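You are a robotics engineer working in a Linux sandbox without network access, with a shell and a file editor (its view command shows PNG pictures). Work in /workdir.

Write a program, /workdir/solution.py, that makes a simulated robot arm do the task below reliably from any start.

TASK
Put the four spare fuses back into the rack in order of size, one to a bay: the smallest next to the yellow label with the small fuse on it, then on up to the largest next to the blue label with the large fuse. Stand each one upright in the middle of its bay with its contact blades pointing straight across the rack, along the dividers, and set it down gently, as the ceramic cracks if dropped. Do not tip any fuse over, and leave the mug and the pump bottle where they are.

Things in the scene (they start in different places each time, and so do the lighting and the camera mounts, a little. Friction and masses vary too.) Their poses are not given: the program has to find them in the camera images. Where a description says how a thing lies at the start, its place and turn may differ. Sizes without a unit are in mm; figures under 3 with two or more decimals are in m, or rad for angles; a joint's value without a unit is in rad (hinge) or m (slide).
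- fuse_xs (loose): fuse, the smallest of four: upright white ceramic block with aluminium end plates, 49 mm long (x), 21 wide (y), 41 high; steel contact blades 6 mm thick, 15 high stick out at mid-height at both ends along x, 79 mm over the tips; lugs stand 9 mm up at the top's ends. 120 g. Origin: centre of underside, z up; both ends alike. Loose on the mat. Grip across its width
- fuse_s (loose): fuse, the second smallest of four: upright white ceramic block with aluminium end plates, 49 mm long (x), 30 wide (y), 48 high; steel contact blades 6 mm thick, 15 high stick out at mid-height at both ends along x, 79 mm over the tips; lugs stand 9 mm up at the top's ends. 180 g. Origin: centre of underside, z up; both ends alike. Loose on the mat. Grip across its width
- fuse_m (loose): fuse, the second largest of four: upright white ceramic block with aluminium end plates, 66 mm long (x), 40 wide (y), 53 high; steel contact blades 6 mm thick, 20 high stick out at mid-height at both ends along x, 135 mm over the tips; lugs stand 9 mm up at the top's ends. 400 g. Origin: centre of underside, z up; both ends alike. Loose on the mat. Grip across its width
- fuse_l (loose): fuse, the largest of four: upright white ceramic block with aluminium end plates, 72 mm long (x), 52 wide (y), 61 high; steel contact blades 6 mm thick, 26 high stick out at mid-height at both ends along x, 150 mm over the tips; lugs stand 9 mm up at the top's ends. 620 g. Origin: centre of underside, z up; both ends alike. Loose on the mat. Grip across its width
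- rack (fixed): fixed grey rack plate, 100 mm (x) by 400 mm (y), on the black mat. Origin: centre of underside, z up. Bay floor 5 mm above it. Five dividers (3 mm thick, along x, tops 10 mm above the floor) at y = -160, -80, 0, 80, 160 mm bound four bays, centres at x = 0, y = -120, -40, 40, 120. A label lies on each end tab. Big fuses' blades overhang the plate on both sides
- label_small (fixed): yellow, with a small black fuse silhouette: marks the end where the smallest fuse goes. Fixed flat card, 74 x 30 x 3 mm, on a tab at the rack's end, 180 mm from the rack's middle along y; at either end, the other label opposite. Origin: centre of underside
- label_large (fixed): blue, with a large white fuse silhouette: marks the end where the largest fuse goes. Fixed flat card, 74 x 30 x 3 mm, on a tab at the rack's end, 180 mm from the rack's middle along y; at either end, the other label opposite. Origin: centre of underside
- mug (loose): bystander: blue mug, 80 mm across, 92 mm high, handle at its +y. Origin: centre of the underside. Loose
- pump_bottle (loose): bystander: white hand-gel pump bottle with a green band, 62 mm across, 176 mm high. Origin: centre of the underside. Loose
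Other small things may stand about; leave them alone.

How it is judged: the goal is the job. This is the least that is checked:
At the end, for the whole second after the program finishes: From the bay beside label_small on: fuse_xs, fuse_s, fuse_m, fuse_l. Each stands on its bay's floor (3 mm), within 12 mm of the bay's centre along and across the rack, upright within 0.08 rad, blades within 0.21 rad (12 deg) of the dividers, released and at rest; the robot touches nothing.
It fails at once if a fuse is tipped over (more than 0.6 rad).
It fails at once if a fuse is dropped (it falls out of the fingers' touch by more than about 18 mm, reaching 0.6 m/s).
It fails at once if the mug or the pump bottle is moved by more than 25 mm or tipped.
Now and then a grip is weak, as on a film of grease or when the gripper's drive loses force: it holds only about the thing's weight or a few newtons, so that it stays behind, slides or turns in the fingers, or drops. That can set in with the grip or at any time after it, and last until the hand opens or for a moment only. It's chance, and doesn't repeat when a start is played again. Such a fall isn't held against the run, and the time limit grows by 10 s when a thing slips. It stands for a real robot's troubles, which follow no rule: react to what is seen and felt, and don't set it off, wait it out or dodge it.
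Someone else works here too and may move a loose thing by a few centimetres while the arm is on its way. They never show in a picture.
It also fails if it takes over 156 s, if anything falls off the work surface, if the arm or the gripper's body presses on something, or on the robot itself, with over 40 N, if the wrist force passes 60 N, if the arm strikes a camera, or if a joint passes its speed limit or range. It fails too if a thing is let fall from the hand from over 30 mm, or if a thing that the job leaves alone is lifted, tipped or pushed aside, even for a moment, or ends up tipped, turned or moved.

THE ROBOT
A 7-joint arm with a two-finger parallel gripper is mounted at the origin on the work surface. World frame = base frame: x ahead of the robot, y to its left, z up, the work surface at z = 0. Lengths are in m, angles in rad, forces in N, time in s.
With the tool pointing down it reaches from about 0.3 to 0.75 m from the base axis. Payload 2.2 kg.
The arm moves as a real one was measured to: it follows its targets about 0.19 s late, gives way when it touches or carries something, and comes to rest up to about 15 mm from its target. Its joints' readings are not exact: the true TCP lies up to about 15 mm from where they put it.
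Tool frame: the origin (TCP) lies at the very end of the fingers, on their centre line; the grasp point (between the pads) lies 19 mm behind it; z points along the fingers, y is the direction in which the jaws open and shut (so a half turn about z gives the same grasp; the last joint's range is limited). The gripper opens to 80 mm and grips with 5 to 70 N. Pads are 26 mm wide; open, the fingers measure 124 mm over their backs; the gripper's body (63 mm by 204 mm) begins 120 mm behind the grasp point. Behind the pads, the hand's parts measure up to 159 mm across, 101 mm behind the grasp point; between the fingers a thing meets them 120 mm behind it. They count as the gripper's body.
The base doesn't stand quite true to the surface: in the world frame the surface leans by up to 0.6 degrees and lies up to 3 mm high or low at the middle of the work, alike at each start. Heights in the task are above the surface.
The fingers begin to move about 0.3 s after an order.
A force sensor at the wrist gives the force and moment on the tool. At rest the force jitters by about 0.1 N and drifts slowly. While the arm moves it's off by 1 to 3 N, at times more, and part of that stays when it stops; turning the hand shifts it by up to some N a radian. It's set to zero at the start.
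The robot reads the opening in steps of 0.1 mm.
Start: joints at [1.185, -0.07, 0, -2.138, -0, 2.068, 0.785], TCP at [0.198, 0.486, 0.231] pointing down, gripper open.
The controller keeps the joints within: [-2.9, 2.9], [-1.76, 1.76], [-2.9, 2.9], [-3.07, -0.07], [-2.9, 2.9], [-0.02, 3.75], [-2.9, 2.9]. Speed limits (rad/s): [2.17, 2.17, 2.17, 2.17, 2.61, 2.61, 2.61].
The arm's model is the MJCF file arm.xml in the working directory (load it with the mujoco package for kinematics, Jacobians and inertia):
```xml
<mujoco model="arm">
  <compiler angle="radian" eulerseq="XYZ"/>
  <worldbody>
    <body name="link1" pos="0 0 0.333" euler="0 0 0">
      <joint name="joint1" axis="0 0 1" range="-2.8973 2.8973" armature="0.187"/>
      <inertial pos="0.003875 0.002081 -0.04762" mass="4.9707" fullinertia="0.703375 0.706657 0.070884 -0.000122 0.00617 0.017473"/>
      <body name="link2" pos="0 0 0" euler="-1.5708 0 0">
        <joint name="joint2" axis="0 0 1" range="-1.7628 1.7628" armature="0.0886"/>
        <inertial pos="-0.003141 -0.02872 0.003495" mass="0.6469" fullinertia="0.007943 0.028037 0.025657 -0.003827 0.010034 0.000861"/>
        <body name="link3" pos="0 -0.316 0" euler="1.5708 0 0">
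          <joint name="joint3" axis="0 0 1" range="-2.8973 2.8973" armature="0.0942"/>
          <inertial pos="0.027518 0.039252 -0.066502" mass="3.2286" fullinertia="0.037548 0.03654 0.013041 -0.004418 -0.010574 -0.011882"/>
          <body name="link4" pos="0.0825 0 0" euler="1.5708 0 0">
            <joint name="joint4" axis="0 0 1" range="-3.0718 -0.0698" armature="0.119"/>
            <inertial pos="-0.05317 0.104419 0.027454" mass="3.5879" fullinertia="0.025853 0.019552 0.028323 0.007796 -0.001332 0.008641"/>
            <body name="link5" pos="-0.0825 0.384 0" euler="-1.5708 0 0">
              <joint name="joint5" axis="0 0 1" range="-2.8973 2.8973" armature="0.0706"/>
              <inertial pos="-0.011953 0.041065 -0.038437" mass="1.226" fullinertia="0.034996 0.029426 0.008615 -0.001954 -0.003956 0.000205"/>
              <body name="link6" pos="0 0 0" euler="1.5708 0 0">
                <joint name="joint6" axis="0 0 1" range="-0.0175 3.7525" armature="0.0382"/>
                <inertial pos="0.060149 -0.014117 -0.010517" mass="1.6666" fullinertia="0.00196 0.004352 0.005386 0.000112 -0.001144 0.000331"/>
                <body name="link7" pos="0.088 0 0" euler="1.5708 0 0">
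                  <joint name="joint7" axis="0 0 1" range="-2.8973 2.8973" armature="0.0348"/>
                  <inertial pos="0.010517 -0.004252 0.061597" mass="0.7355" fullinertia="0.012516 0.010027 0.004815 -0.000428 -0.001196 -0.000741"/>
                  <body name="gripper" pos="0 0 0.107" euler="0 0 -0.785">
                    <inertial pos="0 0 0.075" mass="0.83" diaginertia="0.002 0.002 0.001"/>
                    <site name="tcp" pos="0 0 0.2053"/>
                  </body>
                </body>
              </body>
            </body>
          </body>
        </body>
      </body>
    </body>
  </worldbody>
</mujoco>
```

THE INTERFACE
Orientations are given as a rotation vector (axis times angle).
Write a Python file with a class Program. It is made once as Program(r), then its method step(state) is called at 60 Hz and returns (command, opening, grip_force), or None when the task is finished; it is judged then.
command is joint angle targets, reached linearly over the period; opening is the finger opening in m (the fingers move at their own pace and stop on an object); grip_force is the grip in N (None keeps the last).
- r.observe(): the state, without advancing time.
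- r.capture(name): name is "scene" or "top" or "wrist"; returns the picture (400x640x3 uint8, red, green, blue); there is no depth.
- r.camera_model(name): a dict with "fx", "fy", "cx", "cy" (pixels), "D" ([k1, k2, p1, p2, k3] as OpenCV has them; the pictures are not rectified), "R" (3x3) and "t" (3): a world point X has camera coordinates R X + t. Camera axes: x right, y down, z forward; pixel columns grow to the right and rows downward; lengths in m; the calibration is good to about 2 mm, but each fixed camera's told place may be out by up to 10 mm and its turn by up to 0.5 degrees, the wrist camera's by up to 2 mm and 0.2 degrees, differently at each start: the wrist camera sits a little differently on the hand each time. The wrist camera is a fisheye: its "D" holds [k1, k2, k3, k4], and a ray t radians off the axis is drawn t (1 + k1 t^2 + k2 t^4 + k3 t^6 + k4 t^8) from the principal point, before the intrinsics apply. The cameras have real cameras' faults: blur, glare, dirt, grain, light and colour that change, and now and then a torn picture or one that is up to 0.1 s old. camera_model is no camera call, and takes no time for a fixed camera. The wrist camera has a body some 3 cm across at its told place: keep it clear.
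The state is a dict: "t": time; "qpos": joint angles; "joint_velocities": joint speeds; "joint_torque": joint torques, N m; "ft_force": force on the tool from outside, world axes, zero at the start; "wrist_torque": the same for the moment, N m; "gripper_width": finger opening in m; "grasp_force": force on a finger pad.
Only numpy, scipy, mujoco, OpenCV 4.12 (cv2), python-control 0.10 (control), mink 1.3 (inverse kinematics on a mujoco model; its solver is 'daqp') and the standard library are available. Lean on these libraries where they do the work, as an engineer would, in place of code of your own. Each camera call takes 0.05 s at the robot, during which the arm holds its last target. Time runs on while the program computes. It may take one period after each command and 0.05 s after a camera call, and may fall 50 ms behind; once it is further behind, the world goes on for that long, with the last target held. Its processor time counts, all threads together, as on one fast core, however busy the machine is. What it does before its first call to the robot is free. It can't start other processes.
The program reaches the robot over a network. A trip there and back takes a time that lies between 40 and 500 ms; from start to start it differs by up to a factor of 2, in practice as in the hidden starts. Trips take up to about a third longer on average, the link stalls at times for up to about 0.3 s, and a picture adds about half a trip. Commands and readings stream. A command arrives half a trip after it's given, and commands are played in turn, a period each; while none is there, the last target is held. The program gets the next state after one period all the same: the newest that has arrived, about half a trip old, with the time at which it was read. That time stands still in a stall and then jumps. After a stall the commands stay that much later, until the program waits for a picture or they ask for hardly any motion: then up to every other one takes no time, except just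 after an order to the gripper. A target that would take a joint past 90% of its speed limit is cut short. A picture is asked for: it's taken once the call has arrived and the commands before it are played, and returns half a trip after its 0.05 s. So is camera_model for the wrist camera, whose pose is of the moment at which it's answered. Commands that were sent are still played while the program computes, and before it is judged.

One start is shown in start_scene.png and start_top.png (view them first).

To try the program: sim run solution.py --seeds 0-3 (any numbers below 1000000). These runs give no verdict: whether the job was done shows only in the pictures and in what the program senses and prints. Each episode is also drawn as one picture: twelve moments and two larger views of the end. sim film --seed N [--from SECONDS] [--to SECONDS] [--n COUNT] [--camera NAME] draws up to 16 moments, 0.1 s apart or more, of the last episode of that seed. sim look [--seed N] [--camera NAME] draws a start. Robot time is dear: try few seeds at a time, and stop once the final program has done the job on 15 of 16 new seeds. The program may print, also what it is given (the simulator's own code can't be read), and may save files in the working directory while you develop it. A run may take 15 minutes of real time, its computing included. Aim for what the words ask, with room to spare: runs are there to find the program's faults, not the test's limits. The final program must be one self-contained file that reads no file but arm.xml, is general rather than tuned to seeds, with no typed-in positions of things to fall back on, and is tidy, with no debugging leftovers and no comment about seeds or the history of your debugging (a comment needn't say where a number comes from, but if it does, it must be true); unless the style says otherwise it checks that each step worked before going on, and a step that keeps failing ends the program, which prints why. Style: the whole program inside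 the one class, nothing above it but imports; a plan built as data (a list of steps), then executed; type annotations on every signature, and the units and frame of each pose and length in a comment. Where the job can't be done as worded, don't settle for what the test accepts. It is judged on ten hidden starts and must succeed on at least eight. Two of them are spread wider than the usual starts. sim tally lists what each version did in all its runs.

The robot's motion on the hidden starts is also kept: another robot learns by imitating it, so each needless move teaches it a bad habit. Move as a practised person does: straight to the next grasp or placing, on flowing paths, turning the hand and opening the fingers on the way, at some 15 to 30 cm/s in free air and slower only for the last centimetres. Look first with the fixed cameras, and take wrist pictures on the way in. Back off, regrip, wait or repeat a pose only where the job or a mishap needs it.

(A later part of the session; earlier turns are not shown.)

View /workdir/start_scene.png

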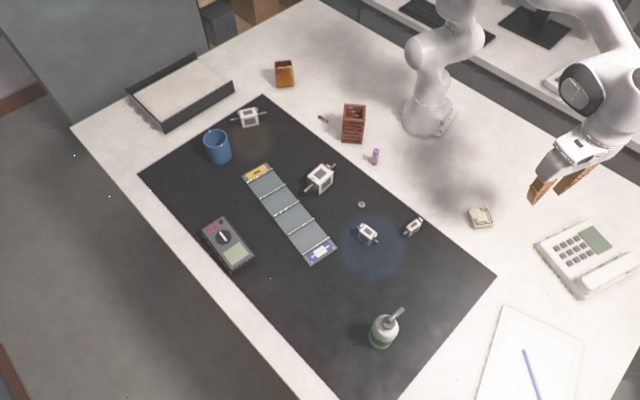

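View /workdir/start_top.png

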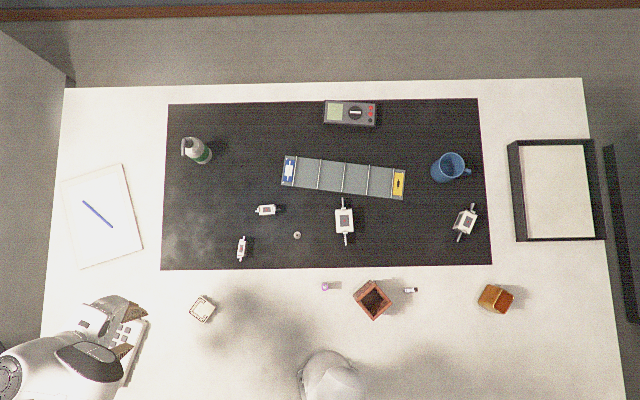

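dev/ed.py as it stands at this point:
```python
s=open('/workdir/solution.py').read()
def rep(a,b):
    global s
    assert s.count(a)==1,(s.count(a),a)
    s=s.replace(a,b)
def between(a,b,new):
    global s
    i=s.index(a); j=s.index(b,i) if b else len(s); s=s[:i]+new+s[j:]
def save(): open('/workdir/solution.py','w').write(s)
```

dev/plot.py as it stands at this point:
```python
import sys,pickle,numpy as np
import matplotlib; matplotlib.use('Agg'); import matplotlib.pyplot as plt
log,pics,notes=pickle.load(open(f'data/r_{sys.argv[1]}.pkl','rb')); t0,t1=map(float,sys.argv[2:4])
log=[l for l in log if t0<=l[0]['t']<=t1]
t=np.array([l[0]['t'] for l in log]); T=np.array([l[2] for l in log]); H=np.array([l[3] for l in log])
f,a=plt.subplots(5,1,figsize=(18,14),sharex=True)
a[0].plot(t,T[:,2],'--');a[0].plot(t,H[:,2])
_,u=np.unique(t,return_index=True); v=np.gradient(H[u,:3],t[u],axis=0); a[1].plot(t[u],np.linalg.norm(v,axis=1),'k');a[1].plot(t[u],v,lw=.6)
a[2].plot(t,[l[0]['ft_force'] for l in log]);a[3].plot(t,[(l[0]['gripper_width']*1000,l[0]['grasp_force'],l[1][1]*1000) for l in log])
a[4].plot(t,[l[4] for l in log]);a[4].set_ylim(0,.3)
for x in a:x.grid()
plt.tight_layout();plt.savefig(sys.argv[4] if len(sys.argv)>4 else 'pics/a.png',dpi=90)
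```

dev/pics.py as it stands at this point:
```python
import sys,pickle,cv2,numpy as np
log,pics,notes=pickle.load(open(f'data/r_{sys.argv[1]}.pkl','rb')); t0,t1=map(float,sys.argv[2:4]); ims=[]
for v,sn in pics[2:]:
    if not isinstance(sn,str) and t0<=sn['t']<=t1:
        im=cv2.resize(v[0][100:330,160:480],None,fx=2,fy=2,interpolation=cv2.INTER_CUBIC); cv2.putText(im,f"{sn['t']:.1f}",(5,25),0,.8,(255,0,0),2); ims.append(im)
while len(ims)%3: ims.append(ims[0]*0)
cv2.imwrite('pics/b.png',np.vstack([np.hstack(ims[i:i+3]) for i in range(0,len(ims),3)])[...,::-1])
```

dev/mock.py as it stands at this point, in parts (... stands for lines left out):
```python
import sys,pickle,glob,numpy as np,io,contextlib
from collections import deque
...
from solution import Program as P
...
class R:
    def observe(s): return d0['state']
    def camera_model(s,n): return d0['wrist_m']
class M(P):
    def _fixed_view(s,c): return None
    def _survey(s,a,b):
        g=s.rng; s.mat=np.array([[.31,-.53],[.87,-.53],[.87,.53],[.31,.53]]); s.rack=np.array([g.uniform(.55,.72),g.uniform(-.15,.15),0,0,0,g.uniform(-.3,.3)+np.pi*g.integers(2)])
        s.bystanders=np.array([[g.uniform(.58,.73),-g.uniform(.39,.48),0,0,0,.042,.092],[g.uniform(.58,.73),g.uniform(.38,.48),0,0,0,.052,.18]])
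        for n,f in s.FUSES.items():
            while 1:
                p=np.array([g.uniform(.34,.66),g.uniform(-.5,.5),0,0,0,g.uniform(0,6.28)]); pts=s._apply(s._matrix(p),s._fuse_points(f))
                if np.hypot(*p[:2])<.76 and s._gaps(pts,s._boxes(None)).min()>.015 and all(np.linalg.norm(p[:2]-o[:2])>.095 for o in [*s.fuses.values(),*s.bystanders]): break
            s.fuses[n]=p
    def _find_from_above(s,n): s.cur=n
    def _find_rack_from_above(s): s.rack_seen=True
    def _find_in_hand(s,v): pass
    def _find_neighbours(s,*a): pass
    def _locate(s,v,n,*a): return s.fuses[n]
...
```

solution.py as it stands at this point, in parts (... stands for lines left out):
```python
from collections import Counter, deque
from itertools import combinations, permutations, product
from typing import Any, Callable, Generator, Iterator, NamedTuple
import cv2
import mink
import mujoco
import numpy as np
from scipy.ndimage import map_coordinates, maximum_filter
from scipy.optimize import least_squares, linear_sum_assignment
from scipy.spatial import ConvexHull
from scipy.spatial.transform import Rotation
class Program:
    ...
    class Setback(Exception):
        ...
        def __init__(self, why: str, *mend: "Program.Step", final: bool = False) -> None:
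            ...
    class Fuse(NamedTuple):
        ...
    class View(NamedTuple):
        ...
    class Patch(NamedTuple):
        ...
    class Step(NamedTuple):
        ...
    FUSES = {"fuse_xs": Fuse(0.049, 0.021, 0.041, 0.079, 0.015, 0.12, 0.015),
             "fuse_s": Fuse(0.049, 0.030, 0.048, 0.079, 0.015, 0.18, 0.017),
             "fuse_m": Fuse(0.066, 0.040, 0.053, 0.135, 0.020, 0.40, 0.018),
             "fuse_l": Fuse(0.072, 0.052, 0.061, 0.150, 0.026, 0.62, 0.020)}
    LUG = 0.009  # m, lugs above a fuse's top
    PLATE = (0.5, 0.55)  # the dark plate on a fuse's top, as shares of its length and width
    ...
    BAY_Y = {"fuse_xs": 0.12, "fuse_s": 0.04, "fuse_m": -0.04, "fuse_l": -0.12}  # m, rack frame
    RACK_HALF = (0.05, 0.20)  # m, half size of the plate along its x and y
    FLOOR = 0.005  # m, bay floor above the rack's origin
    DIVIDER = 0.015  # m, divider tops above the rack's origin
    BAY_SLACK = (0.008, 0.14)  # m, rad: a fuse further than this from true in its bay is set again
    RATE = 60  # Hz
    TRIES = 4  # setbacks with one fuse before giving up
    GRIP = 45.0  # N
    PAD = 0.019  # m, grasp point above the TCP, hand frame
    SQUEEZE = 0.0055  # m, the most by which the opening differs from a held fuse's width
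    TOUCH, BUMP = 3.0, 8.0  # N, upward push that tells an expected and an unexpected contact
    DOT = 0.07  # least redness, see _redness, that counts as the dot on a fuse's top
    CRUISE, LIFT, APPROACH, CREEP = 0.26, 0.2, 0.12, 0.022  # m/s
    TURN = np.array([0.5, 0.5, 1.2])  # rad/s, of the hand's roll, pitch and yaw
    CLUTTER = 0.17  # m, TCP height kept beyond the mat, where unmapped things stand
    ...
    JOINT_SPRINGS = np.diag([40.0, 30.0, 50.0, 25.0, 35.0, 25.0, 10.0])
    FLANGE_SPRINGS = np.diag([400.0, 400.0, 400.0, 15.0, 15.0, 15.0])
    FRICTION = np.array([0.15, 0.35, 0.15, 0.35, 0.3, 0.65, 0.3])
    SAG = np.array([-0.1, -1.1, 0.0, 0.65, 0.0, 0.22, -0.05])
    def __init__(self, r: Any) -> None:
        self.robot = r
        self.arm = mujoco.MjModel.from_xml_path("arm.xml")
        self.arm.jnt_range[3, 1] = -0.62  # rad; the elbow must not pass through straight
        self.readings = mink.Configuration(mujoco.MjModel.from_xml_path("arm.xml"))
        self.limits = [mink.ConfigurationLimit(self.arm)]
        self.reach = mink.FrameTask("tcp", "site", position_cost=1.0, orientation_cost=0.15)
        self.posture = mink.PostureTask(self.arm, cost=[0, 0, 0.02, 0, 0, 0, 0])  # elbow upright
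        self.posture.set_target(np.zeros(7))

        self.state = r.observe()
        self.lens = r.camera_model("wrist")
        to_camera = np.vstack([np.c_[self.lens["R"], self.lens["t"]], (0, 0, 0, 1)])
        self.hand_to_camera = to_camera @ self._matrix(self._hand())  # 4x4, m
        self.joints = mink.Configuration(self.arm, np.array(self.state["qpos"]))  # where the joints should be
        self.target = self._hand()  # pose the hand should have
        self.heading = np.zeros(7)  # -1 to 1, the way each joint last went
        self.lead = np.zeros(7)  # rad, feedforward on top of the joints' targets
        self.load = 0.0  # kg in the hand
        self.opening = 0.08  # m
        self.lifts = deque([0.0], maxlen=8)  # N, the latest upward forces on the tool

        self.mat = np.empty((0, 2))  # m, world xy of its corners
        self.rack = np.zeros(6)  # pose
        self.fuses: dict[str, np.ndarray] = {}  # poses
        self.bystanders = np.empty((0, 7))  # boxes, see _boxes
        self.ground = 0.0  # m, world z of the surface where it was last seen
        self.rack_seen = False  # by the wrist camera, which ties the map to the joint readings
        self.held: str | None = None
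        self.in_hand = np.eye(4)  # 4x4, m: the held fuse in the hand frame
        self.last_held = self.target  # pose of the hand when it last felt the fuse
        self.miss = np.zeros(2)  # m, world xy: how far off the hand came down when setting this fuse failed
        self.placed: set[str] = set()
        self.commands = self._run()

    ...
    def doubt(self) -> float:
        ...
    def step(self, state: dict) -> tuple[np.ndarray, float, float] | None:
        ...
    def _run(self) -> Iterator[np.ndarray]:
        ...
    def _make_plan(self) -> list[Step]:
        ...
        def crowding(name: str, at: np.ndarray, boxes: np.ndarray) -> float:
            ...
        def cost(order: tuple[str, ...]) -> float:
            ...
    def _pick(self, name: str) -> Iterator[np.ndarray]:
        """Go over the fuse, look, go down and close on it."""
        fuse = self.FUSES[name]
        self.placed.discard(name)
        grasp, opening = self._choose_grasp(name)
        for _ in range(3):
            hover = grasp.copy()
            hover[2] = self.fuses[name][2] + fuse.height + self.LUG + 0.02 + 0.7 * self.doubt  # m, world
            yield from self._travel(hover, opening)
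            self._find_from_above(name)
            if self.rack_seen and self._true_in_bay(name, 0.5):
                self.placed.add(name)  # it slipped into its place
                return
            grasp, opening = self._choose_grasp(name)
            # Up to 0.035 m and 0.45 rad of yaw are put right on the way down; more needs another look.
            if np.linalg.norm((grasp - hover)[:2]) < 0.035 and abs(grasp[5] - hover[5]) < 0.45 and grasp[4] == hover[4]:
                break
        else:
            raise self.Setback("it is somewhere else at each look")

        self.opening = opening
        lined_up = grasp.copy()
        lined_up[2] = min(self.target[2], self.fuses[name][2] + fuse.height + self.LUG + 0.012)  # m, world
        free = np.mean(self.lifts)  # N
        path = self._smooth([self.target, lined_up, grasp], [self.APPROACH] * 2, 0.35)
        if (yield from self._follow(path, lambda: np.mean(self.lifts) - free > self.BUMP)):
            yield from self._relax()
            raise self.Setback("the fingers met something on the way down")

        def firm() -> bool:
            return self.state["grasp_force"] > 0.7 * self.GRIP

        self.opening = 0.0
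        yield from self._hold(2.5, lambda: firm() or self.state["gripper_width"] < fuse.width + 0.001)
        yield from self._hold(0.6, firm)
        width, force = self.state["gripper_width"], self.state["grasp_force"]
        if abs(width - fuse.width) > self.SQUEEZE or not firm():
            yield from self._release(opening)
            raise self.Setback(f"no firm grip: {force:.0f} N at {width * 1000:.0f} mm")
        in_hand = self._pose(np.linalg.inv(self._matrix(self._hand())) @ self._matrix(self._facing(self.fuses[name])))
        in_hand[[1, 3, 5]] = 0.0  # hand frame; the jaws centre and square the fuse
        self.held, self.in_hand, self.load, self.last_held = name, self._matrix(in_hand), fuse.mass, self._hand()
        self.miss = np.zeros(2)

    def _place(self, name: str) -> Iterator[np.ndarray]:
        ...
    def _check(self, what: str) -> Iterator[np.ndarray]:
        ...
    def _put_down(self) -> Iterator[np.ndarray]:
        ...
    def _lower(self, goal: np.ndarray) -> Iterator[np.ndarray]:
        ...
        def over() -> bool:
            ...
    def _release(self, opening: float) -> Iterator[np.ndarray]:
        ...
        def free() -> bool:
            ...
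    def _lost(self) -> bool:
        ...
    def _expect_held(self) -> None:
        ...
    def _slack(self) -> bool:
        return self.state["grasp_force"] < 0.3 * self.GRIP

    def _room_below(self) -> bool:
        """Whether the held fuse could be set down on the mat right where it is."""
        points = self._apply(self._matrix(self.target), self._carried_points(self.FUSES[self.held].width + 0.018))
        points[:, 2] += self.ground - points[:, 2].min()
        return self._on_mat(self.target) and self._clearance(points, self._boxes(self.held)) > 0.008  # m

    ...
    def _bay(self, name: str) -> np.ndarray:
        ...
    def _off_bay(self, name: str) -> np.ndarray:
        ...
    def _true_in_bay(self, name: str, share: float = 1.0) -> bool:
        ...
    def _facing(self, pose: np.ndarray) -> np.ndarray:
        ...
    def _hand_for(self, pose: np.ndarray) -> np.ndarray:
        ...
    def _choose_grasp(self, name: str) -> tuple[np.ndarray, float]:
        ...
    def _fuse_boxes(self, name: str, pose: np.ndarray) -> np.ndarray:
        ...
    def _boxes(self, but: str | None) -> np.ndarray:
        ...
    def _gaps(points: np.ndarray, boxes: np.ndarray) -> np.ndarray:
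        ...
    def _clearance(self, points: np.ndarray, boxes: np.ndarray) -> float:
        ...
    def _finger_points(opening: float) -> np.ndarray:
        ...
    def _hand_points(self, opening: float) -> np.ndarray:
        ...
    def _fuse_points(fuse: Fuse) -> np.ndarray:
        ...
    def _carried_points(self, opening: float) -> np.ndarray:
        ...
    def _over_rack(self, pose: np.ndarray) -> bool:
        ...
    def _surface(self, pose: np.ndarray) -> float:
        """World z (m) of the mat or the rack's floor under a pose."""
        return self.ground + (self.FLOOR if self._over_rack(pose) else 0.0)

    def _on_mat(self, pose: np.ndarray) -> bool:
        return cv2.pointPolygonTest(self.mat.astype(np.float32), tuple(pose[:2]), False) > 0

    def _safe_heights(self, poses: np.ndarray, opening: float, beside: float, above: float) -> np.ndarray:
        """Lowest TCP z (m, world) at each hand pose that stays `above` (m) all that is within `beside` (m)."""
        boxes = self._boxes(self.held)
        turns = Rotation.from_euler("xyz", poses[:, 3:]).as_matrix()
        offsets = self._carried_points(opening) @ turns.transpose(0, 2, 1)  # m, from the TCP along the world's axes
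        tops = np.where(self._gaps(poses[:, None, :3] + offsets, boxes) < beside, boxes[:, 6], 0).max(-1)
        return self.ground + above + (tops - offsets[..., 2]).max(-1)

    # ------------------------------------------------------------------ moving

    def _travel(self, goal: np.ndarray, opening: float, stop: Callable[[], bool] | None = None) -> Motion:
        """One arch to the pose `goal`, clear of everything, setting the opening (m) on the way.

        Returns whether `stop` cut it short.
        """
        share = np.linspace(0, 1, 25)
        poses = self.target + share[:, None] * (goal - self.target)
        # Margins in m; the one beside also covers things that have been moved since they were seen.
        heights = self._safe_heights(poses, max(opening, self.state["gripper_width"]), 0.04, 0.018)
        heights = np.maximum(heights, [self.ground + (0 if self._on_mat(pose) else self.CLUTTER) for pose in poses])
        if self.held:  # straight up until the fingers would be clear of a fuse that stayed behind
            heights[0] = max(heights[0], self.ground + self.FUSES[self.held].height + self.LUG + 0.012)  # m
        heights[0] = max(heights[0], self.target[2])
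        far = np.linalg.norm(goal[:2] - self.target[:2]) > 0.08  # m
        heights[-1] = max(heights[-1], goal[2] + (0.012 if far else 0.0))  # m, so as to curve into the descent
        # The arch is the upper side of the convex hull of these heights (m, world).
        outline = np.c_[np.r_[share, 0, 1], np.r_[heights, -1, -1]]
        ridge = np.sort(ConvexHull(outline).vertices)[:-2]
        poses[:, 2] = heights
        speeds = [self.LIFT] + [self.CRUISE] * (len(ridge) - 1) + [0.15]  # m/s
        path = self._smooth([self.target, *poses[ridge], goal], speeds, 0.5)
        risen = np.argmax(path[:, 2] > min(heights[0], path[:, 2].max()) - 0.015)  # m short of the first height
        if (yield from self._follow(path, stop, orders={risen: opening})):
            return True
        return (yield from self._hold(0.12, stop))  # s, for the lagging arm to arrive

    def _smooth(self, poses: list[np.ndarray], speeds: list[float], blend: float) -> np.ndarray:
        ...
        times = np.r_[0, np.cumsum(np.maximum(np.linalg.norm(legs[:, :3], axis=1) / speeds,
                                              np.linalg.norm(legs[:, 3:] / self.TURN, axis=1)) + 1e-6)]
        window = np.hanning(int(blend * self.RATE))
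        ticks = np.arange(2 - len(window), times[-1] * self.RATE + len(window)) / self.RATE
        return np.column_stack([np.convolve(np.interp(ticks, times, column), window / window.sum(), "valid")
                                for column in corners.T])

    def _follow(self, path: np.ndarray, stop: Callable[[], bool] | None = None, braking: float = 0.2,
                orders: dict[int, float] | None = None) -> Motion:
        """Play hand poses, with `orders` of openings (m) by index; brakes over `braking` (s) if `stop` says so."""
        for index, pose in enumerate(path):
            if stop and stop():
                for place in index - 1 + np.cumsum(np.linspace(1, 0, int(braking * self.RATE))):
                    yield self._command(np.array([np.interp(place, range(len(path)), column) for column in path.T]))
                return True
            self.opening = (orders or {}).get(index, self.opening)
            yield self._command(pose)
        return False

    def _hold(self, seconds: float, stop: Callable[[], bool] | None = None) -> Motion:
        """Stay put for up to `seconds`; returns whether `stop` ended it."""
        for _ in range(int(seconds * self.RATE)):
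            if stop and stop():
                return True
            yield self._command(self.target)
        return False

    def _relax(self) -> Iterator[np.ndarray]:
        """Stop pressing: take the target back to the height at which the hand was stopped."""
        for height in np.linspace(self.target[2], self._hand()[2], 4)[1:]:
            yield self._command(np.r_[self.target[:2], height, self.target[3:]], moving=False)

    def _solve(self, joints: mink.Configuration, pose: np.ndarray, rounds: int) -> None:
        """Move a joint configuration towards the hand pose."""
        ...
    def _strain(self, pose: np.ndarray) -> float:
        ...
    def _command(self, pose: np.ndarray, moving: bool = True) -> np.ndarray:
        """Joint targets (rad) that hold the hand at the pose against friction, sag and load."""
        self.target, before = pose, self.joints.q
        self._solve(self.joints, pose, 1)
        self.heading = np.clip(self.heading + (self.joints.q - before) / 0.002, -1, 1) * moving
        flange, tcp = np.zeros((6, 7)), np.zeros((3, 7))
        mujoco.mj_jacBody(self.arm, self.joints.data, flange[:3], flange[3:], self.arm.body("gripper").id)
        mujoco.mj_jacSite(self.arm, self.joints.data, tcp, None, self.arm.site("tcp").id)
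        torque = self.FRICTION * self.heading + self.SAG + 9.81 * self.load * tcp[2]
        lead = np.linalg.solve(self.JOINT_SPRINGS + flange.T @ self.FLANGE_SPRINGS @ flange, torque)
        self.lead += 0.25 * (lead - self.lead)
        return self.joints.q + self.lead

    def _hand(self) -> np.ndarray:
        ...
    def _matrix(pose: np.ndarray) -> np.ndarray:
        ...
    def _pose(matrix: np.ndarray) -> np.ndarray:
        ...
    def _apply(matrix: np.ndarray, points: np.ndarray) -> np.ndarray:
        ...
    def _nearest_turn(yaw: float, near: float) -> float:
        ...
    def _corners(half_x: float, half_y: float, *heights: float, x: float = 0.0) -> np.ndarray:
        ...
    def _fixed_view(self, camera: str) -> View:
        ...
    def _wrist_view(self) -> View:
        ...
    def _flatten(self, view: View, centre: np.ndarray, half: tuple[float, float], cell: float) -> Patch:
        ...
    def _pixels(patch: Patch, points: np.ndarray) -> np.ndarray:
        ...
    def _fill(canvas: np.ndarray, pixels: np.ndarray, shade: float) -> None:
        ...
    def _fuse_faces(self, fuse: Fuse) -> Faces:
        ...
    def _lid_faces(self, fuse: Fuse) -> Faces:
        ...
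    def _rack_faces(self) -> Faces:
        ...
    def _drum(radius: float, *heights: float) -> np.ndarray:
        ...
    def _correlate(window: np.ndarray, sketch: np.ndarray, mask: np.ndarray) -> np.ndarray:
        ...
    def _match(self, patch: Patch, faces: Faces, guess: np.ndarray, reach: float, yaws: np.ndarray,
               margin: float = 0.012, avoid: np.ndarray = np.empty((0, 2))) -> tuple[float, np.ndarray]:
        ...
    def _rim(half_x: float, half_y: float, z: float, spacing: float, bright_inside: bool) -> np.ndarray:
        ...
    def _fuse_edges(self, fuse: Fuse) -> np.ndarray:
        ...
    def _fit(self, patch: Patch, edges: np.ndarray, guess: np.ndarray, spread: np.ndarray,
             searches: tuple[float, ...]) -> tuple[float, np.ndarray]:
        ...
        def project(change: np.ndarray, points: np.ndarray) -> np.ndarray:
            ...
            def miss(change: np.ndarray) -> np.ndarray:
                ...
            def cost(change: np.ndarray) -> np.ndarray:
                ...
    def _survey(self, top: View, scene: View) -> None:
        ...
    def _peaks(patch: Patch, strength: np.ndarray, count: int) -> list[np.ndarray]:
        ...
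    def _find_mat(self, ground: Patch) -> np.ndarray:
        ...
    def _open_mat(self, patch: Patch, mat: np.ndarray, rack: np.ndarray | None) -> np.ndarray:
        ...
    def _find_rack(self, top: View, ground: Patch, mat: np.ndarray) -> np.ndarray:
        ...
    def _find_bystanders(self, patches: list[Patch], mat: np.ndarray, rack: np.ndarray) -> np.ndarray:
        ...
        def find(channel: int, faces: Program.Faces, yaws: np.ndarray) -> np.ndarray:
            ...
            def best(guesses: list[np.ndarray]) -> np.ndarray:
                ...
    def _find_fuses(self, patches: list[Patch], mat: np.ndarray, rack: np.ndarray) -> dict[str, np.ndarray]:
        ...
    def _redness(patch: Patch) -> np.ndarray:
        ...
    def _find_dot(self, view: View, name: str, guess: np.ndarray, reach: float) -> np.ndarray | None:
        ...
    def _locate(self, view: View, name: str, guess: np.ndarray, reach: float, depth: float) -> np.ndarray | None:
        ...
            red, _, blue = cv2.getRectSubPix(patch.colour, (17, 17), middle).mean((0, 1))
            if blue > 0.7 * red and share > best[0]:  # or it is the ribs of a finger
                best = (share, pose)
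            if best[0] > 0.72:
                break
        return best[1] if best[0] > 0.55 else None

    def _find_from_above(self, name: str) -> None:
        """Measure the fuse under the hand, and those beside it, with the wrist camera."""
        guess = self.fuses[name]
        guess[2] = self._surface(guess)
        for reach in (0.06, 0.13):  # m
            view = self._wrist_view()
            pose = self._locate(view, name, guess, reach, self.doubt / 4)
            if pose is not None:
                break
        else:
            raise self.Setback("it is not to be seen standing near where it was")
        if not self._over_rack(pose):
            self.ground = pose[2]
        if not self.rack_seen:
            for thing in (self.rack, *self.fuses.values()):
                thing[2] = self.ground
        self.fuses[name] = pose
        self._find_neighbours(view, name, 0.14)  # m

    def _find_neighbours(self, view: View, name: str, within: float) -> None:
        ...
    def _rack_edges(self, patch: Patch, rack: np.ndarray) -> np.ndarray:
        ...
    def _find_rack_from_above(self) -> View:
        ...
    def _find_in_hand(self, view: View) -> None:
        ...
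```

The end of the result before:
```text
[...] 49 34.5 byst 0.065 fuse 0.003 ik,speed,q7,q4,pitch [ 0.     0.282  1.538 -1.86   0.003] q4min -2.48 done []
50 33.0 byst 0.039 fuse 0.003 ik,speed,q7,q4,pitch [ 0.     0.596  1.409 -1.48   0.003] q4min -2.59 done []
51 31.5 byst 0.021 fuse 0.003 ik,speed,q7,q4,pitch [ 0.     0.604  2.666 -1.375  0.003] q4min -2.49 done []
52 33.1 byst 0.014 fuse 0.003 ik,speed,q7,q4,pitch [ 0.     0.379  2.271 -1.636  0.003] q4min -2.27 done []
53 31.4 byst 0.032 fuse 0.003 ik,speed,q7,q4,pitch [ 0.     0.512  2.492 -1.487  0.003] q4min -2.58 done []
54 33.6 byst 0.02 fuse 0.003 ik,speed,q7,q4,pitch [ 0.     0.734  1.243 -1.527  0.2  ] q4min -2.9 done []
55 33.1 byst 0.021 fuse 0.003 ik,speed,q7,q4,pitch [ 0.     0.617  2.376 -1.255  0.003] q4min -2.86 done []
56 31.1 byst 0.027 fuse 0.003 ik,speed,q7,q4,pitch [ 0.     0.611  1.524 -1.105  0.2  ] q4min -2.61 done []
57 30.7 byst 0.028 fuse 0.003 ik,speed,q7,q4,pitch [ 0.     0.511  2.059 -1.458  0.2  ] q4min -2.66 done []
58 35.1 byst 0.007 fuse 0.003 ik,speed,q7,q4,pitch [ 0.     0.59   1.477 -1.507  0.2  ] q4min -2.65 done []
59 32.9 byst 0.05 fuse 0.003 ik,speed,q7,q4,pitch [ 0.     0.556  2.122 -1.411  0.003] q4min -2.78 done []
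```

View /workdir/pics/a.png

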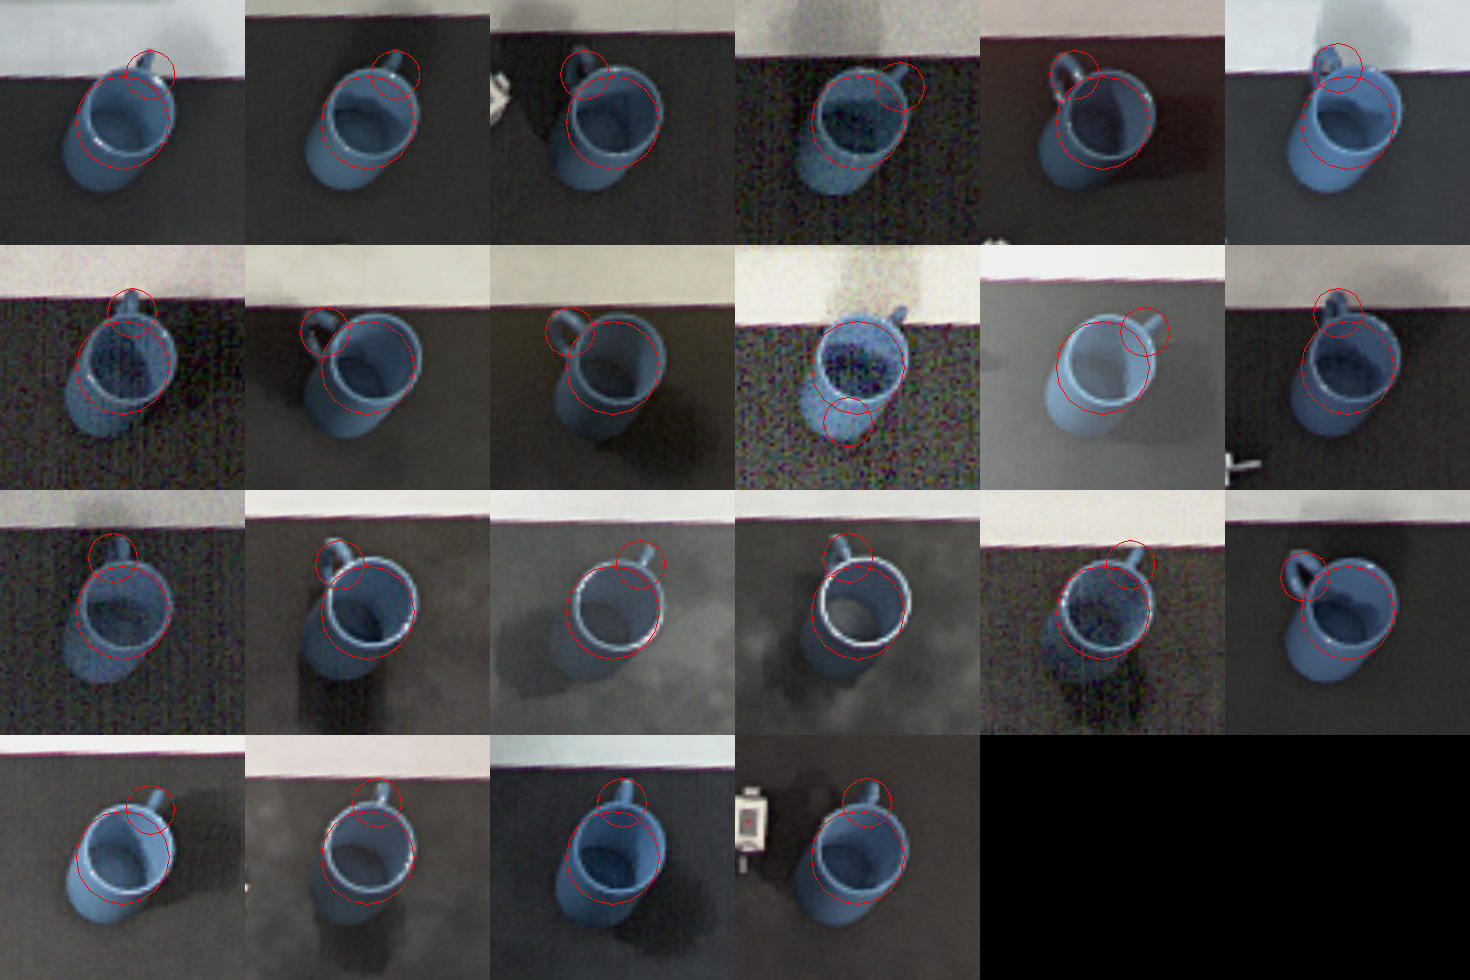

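```bash
cd /workdir; cat > dev/e8.py <<'E'
from ed import *
between("    def _follow(","    def _hold(",'''    def _follow(self, path: np.ndarray, stop: Callable[[], bool] | None = None, braking: float = 0.2,
                order: tuple[int, float] | None = None) -> Motion:
        """Play hand poses, more slowly where a joint would race; brakes over `braking` (s) if `stop` says so.

        `order` is an index into the path and the opening (m) to set from there on.
        """
        place, pace, stopped = 0.0, 1.0, False
        while place < len(path) - 1:
            stopped = stopped or bool(stop and stop())
            if stopped:
                pace -= 1 / (braking * self.RATE)
            else:
                pace = min(1.0, pace + 0.03, pace / max(self.haste, 1e-9))
            if pace <= 0:
                break
            place += pace
            if order and place >= order[0]:
                self.opening = order[1]
            yield self._command(np.array([np.interp(place, np.arange(len(path)), column) for column in path.T]))
        return stopped

''')
rep("orders={risen: opening}","order=(risen, opening)")
rep("        self.heading = np.clip(","        self.haste = np.abs(self.joints.q - before).max() * self.RATE / self.JOINT_SPEED\n        self.heading = np.clip(")
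rep("        self.lead = np.zeros(7)","        self.haste = 0.0  # the fastest joint's last speed as a share of JOINT_SPEED\n        self.lead = np.zeros(7)")
rep("    CLUTTER =","    JOINT_SPEED = 1.4  # rad/s, well below every joint's limit\n    CLUTTER =")
save()
E
(cd dev; python e8.py); export OMP_NUM_THREADS=1; python dev/mock.py 21 22; python dev/mock.py 12 13
sed -i "s/{'fuse_xs':55,'fuse_s':25,'fuse_l':1}/{'fuse_xs':45,'fuse_m':60}/" dev/slack.txt; cat solution.py dev/tail.txt dev/slack.txt > dev/slack.py; mv data/r_* data/old; sim run dev/slack.py --seeds 19-21; sim tally | tail -3
```

```text
21 32.6 byst 0.017 fuse 0.003 ik,speed,q7,q4,pitch [ 0.001  0.82   1.491 -0.602  0.2  ] q4min -2.69 done []
12 33.8 byst -0.004 fuse 0.002 ik,speed,q7,q4,pitch [ 0.     0.563  2.207 -1.515  0.2  ] q4min -2.39 done []
seed 19: ran (54.0 s, 0.58 s of it while the program computed)
  peaks (forces smoothed over 0.04 s; joint_speed as a share of its limit): {'wrist_N': 7.49, 'joint_speed': 0.44}
  printed:
    weaken fuse_xs 6.225
    33.6 s: place fuse_m: it slipped out of the fingers
    weaken fuse_m 38.425
    42.2 s: place fuse_m: the grip went slack, so it was set down
    fuse_xs: -0.8 mm across, +1.0 mm along, -1.3 deg off
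    fuse_s: +3.3 mm across, +3.1 mm along, -1.4 deg off
    fuse_m: +2.5 mm across, -0.4 mm along, -0.1 deg off
    fuse_l: +0.5 mm across, +0.6 mm along, -0.3 deg off
    done: the four fuses stand in their bays
    log -0.0133
seed 20: ran (39.74 s, 0.42 s of it while the program computed)
  peaks (forces smoothed over 0.04 s; joint_speed as a share of its limit): {'wrist_N': 8.38, 'joint_speed': 0.44}; upsets: ['fuse_xs was moved 26 mm at 2.7 s']
  printed:
    weaken fuse_xs 6.375
    weaken fuse_m 15.475
    fuse_xs: -0.9 mm across, -0.1 mm along, -0.7 deg off
    fuse_s: +3.0 mm across, +0.9 mm along, +0.4 deg off
    fuse_m: -0.2 mm across, +1.2 mm along, -0.0 deg off
    fuse_l: -0.5 mm across, -0.1 mm along, +1.3 deg off
    done: the four fuses stand in their bays
    log -0.0305
seed 21: ran (44.44 s, 0.84 s of it while the program computed)
  peaks (forces smoothed over 0.04 s; joint_speed as a share of its limit): {'wrist_N': 12.94, 'joint_speed': 0.52}
  printed:
    weaken fuse_xs 6.025
    7.7 s: place fuse_xs: the grip went slack, so it was set down
    weaken fuse_m 28.95
    fuse_xs: -0.2 mm across, +0.2 mm along, +0.3 deg off
    fuse_s: -0.1 mm across, +0.4 mm along, -0.2 deg off
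    fuse_m: +2.3 mm across, -2.2 mm along, -0.1 deg off
    fuse_l: -3.7 mm across, -0.3 mm along, +1.2 deg off
    done: the four fuses stand in their bays
    log -0.0060
seed 19 drawn, picture: /workdir/pics/film_32_19.png
seed 20 drawn, picture: /workdir/pics/film_32_20.png
seed 21 drawn, picture: /workdir/pics/film_32_21.png
3 run
version 6, dev/slack.py: 2 runs, on seeds 20-21; peak wrist force 19 N, highest fall 11 mm, largest shift of a thing to be left alone 0 mm
version 7, dev/slack.py: 3 runs, on seeds 19-21; peak wrist force 13 N, highest fall 0 mm, largest shift of a thing to be left alone 0 mm
The program as it stands hasn't run.
```

```bash
cd /workdir; cat > dev/drop.txt <<'E'

Logged = Program
class Program(Logged):
    n=0; k=0; done=None
    def step(s,st):
        o=Logged.step(s,st)
        if o is None: return o
        s.done=s.done or set()
        s.n=s.n+1 if s.held else 0
        if s.held and s.held not in s.done and s.n=={'fuse_l':50,'fuse_m':75,'fuse_s':60}.get(s.held): s.k=8; s.w=s.FUSES[s.held].width+.004; s.done.add(s.held); print('drop',s.held,st['t'],s.target)
        s.k-=1
        return o[0],(s.w if s.k>0 else o[1]),o[2]
E
cat solution.py dev/tail.txt dev/drop.txt > dev/drop.py; python dev/plot.py -0.0133 28 54; mv data/r_* data/old; sim run dev/drop.py --seeds 22-23
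```

View /workdir/pics/a.png

```text
seed 22: ran (21.28 s, 0.58 s of it while the program computed)
  peaks (forces smoothed over 0.04 s; joint_speed as a share of its limit): {'wrist_N': 3.73, 'joint_speed': 0.35}
  printed:
    drop fuse_s 15.1583 [ 0.5263 -0.1327  0.0979  0.      0.0007 -0.1086]
    16.4 s: place fuse_s: it slipped out of the fingers
    17.6 s: pick fuse_s: it is not to be seen standing near where it was
    18.7 s: pick fuse_s: it is not to be seen standing near where it was
    19.8 s: pick fuse_s: it is not to be seen standing near where it was
    stopped: pick fuse_s keeps failing: it is not to be seen standing near where it was
    log 0.0088
seed 23: ran (11.03 s, 0.57 s of it while the program computed)
  peaks (forces smoothed over 0.04 s; joint_speed as a share of its limit): {'wrist_N': 3.04, 'joint_speed': 0.48}
  printed:
    drop fuse_s 5.7417 [0.4819 0.2294 0.0897 0.     0.0002 1.3864]
    6.4 s: place fuse_s: it slipped out of the fingers
    7.7 s: pick fuse_s: it is not to be seen standing near where it was
    8.6 s: pick fuse_s: it is not to be seen standing near where it was
    9.6 s: pick fuse_s: it is not to be seen standing near where it was
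    stopped: pick fuse_s keeps failing: it is not to be seen standing near where it was
    log -0.0213
seed 22 drawn, picture: /workdir/pics/film_34_22.png
seed 23 drawn, picture: /workdir/pics/film_34_23.png
2 run
```

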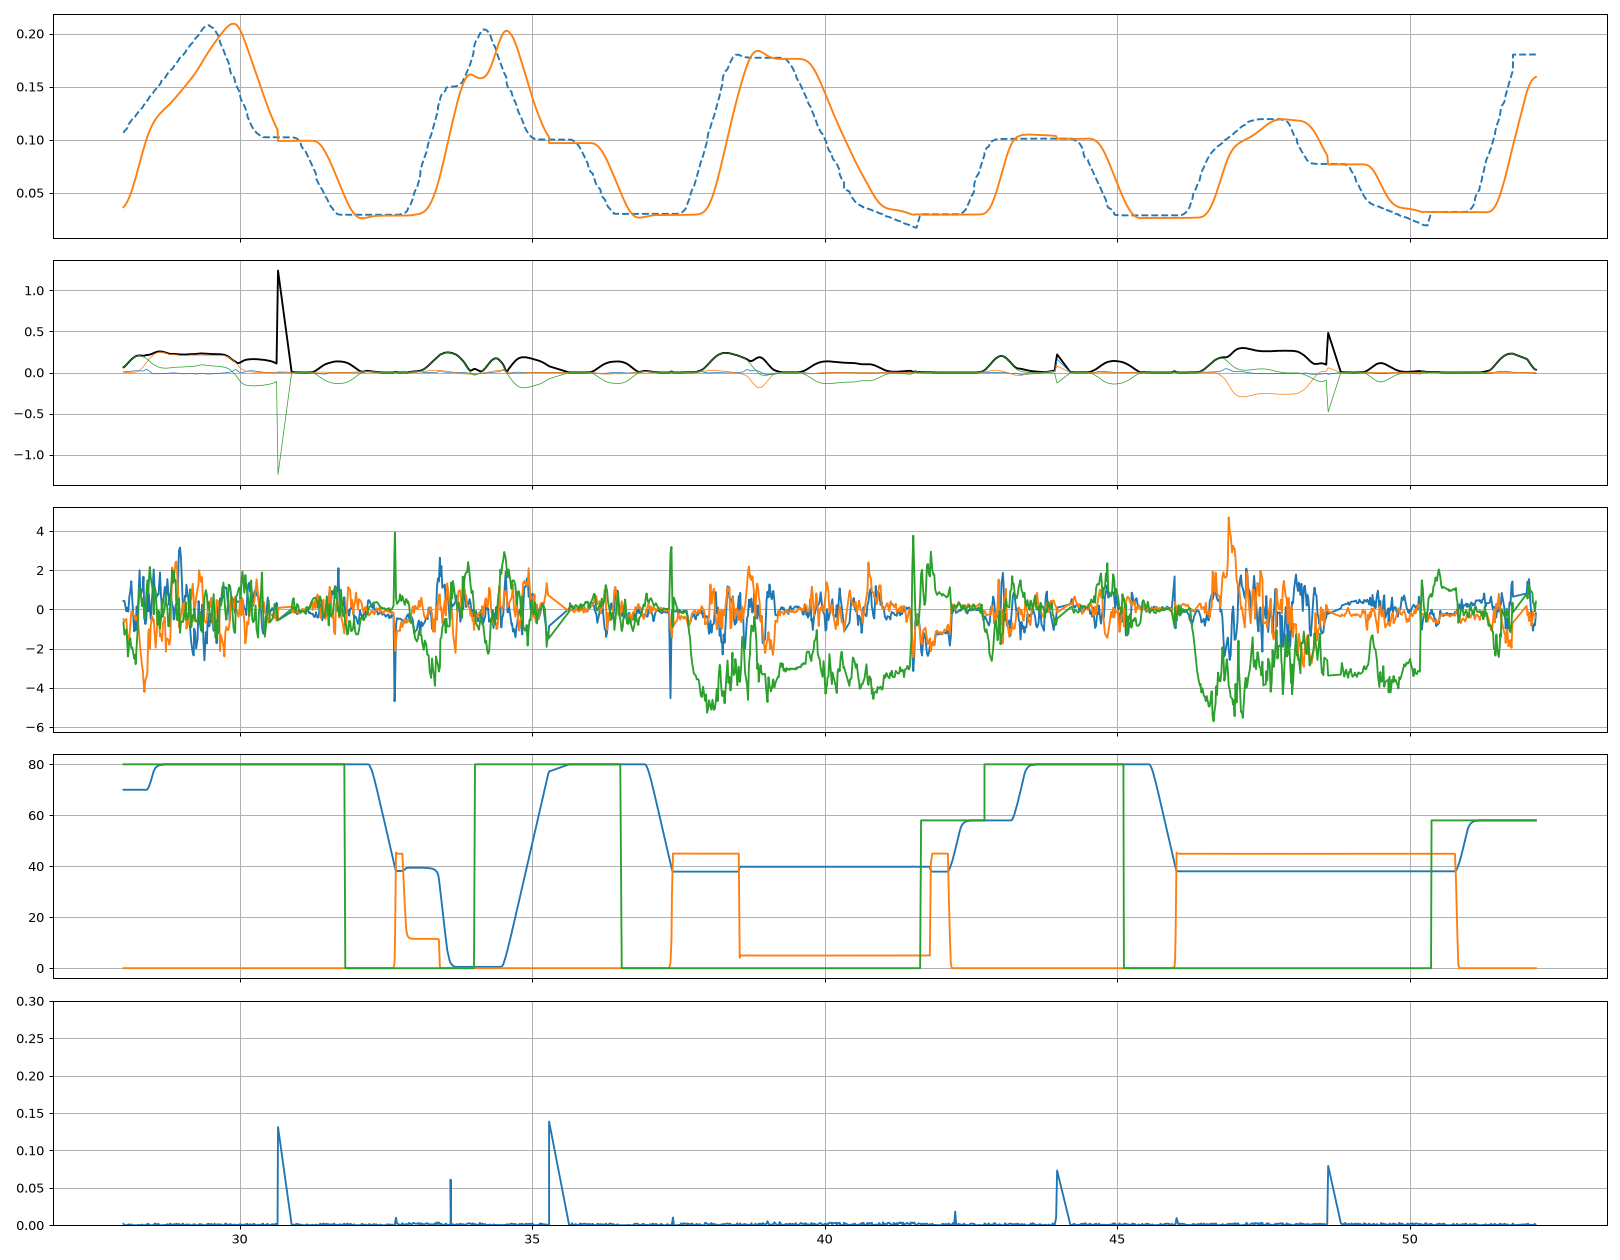

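```bash
cd /workdir; python dev/pics.py 0.0088 17 18.5; cp pics/b.png pics/c.png; python dev/pics.py -0.0213 7 8.4; python -c "
import cv2,numpy as np; cv2.imwrite('pics/b.png',np.vstack([cv2.imread('pics/c.png')[:460],cv2.imread('pics/b.png')[:460]]))"
```

View /workdir/pics/b.png

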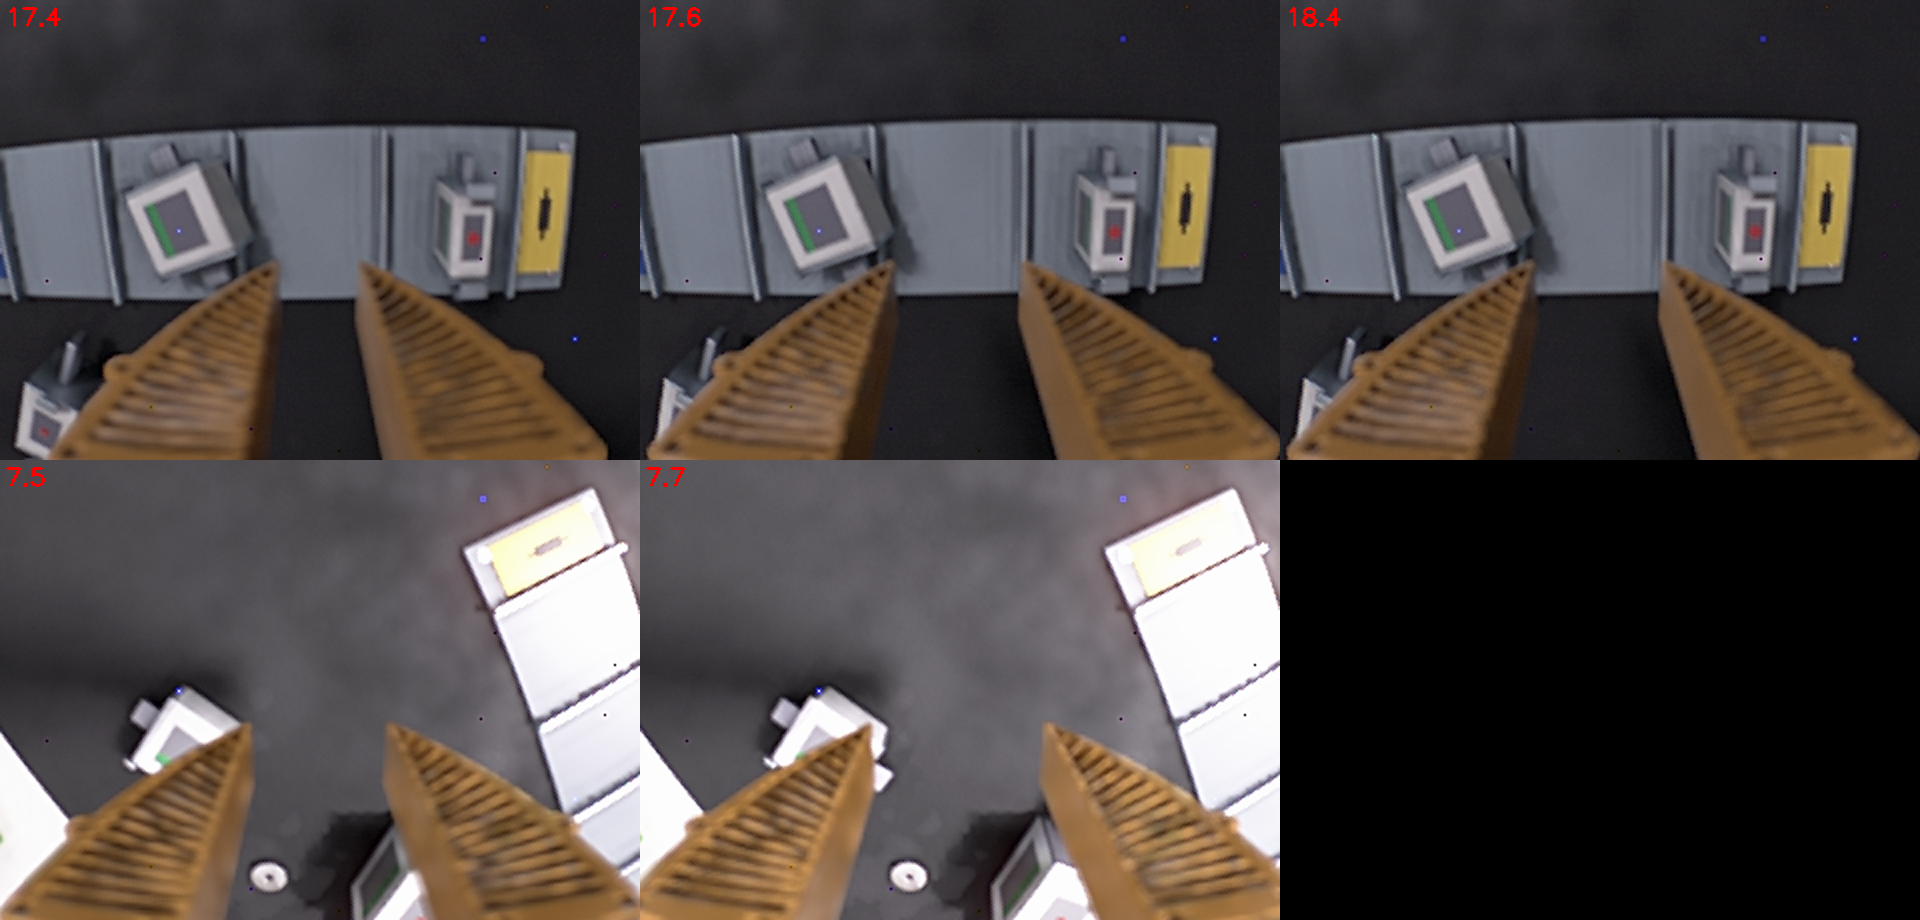

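```bash
cd /workdir; cat > dev/e9.py <<'E'
from ed import *
rep("            self._find_from_above(name)\n","""            if not self._find_from_above(name, 0.06):  # m
                yield from self._travel(hover + (0, 0, 0.09, 0, 0, 0), opening)  # m, to see past the fingers
                if not self._find_from_above(name, 0.15):  # m
                    raise self.Setback("it is not to be seen standing near where it was; it may have fallen over")
""")
rep('''            if np.linalg.norm((grasp - hover)[:2]) < 0.035 and abs(grasp[5] - hover[5]) < 0.45 and grasp[4] == hover[4]:
''','''            off = np.abs(grasp - self.target)
            if np.linalg.norm(off[:2]) < 0.035 and off[5] < 0.45 and off[4] < 0.05:
''')
between("    def _find_from_above(","        if not self._over_rack(pose):",'''    def _find_from_above(self, name: str, reach: float) -> bool:
        """Measure the fuse under the hand, and those beside it; returns whether it is within `reach` (m)."""
        guess = self.fuses[name]
        guess[2] = self._surface(guess)
        for _ in range(2):
            view = self._wrist_view()
            pose = self._locate(view, name, guess, reach, self.doubt / 4)
            if pose is not None:
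                break
        else:
            return False
''')
rep("        self._find_neighbours(view, name, 0.14)  # m\n","        self._find_neighbours(view, name, 0.14)  # m\n        return True\n")
rep('< 0.3 * self.GRIP','< 0.6 * self.GRIP')
rep('''        """Whether the held fuse could be set down on the mat right where it is."""
''','''        """Whether the held fuse could be set down right where it is."""
        came_from = self.fuses[self.held]
        if np.linalg.norm(self.target[:2] - came_from[:2]) < 0.015 and not self._over_rack(came_from):  # m
            return True
''')
between("    def _safe_heights(","    # ---",'''    def _safe_heights(self, poses: np.ndarray, opening: float, beside: float, above: float) -> np.ndarray:
        """Lowest TCP z (m, world) at each hand pose that stays `above` (m) all that is within `beside` (m).

        For things that are that near at the first or last pose anyway, `beside` shrinks, to 0.02 m at least.
        """
        boxes = self._boxes(self.held)
        turns = Rotation.from_euler("xyz", poses[:, 3:]).as_matrix()
        offsets = self._carried_points(opening) @ turns.transpose(0, 2, 1)  # m, from the TCP along the world's axes
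        gaps = self._gaps(poses[:, None, :3] + offsets, boxes)
        margins = np.minimum(beside, np.maximum(gaps[[0, -1]].min((0, 1)), 0.02 if len(poses) > 1 else beside))
        tops = np.where(gaps < margins, boxes[:, 6], 0).max(-1)
        return self.ground + above + (tops - offsets[..., 2]).max(-1)

''')
rep("For things that are that near at the first or last pose anyway, `beside` shrinks, to 0.02 m at least.","On a path, `beside` shrinks towards 0.02 m for things that are nearer than that at either end anyway.")
save()
E
(cd dev; python e9.py); awk 'length>120{print FNR": "$0}' solution.py; export OMP_NUM_THREADS=1; sed -i 's/def _find_from_above(s,n): s.cur=n/def _find_from_above(s,n,r): s.cur=n; return True/' dev/mock.py
for i in 0 1 2 3; do python dev/mock.py $((i*10)) $((i*10+10)) > /tmp/m$i 2>&1 & done; wait; cat /tmp/m[0-3] | awk '{print $1,$4,$6,$(NF-1)}' | tr '\n' ';'; echo; sim run solution.py --seeds 100-103
```

```text
0 -0.001 0.003 done;1 0.015 0.003 done;2 0.128 0.003 done;3 0.01 0.003 done;4 0.008 0.0 done;5 0.019 0.003 done;6 0.024 0.003 done;7 0.077 0.003 done;8 0.001 0.003 done;9 0.068 0.003 done;10 0.012 0.003 done;11 0.02 0.003 done;12 -0.004 0.001 done;13 -0.0 0.003 done;14 0.011 0.002 done;15 0.035 0.003 done;16 0.013 0.003 done;17 0.009 0.001 done;18 0.011 0.003 done;19 0.04 0.003 done;20 0.13 0.003 done;21 0.009 0.003 done;22 0.134 0.003 done;23 0.086 0.003 done;24 0.015 0.003 done;25 0.043 0.003 done;26 0.057 0.003 done;27 0.032 0.003 done;28 0.085 0.003 done;29 0.012 0.003 done;30 0.035 0.003 done;31 0.022 0.003 done;32 0.044 0.003 done;33 0.092 0.003 done;34 0.061 0.003 done;35 0.047 0.003 done;36 0.126 0.003 done;37 0.064 0.003 done;38 0.064 0.003 done;39 0.004 0.0 done;
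seed 100: ran (47.72 s, 0.66 s of it while the program computed)
  peaks (forces smoothed over 0.04 s; joint_speed as a share of its limit): {'wrist_N': 7.49, 'joint_speed': 0.54}
  printed:
    37.4 s: place fuse_s: the grip went slack, so it was set down
    fuse_xs: +3.0 mm across, +1.4 mm along, -0.7 deg off
    fuse_s: +3.9 mm across, +2.0 mm along, -0.3 deg off
    fuse_m: +0.4 mm across, -1.9 mm along, -1.2 deg off
    fuse_l: +4.3 mm across, +2.1 mm along, +0.5 deg off
    done: the four fuses stand in their bays
seed 101: ran (45.54 s, 0.59 s of it while the program computed)
  peaks (forces smoothed over 0.04 s; joint_speed as a share of its limit): {'wrist_N': 6.54, 'joint_speed': 0.54}
  printed:
    18.6 s: place fuse_xs: the grip went slack, so it was set down
    fuse_xs: +2.1 mm across, -1.9 mm along, +2.5 deg off
    fuse_s: +0.6 mm across, +1.1 mm along, +0.8 deg off
    fuse_m: +3.3 mm across, +0.3 mm along, -0.5 deg off
    fuse_l: +2.0 mm across, -0.7 mm along, -0.6 deg off
    done: the four fuses stand in their bays
seed 102: ran (38.75 s, 0.38 s of it while the program computed)
  peaks (forces smoothed over 0.04 s; joint_speed as a share of its limit): {'wrist_N': 7.52, 'joint_speed': 0.42}; upsets: ['fuse_xs was moved 26 mm at 6.3 s']
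  printed:
    fuse_xs: -1.0 mm across, +1.3 mm along, +0.7 deg off
    fuse_s: -0.1 mm across, -0.7 mm along, +0.6 deg off
    fuse_m: +4.4 mm across, -0.9 mm along, -0.3 deg off
    fuse_l: +1.2 mm across, -1.2 mm along, +0.1 deg off
    done: the four fuses stand in their bays
seed 103: ran (38.47 s, 0.57 s of it while the program computed)
  peaks (forces smoothed over 0.04 s; joint_speed as a share of its limit): {'wrist_N': 9.19, 'joint_speed': 0.54}; upsets: ['fuse_xs was moved 18 mm at 11.2 s']
  printed:
    fuse_xs: +1.0 mm across, -0.4 mm along, -1.7 deg off
    fuse_s: -3.0 mm across, -1.3 mm along, -0.1 deg off
    fuse_m: +0.7 mm across, -2.5 mm along, -0.6 deg off
    fuse_l: -0.4 mm across, -2.1 mm along, -0.8 deg off
    done: the four fuses stand in their bays
seed 100 drawn, picture: /workdir/pics/film_38_100.png
seed 101 drawn, picture: /workdir/pics/film_38_101.png
seed 102 drawn, picture: /workdir/pics/film_38_102.png
seed 103 drawn, picture: /workdir/pics/film_38_103.png
4 run
```

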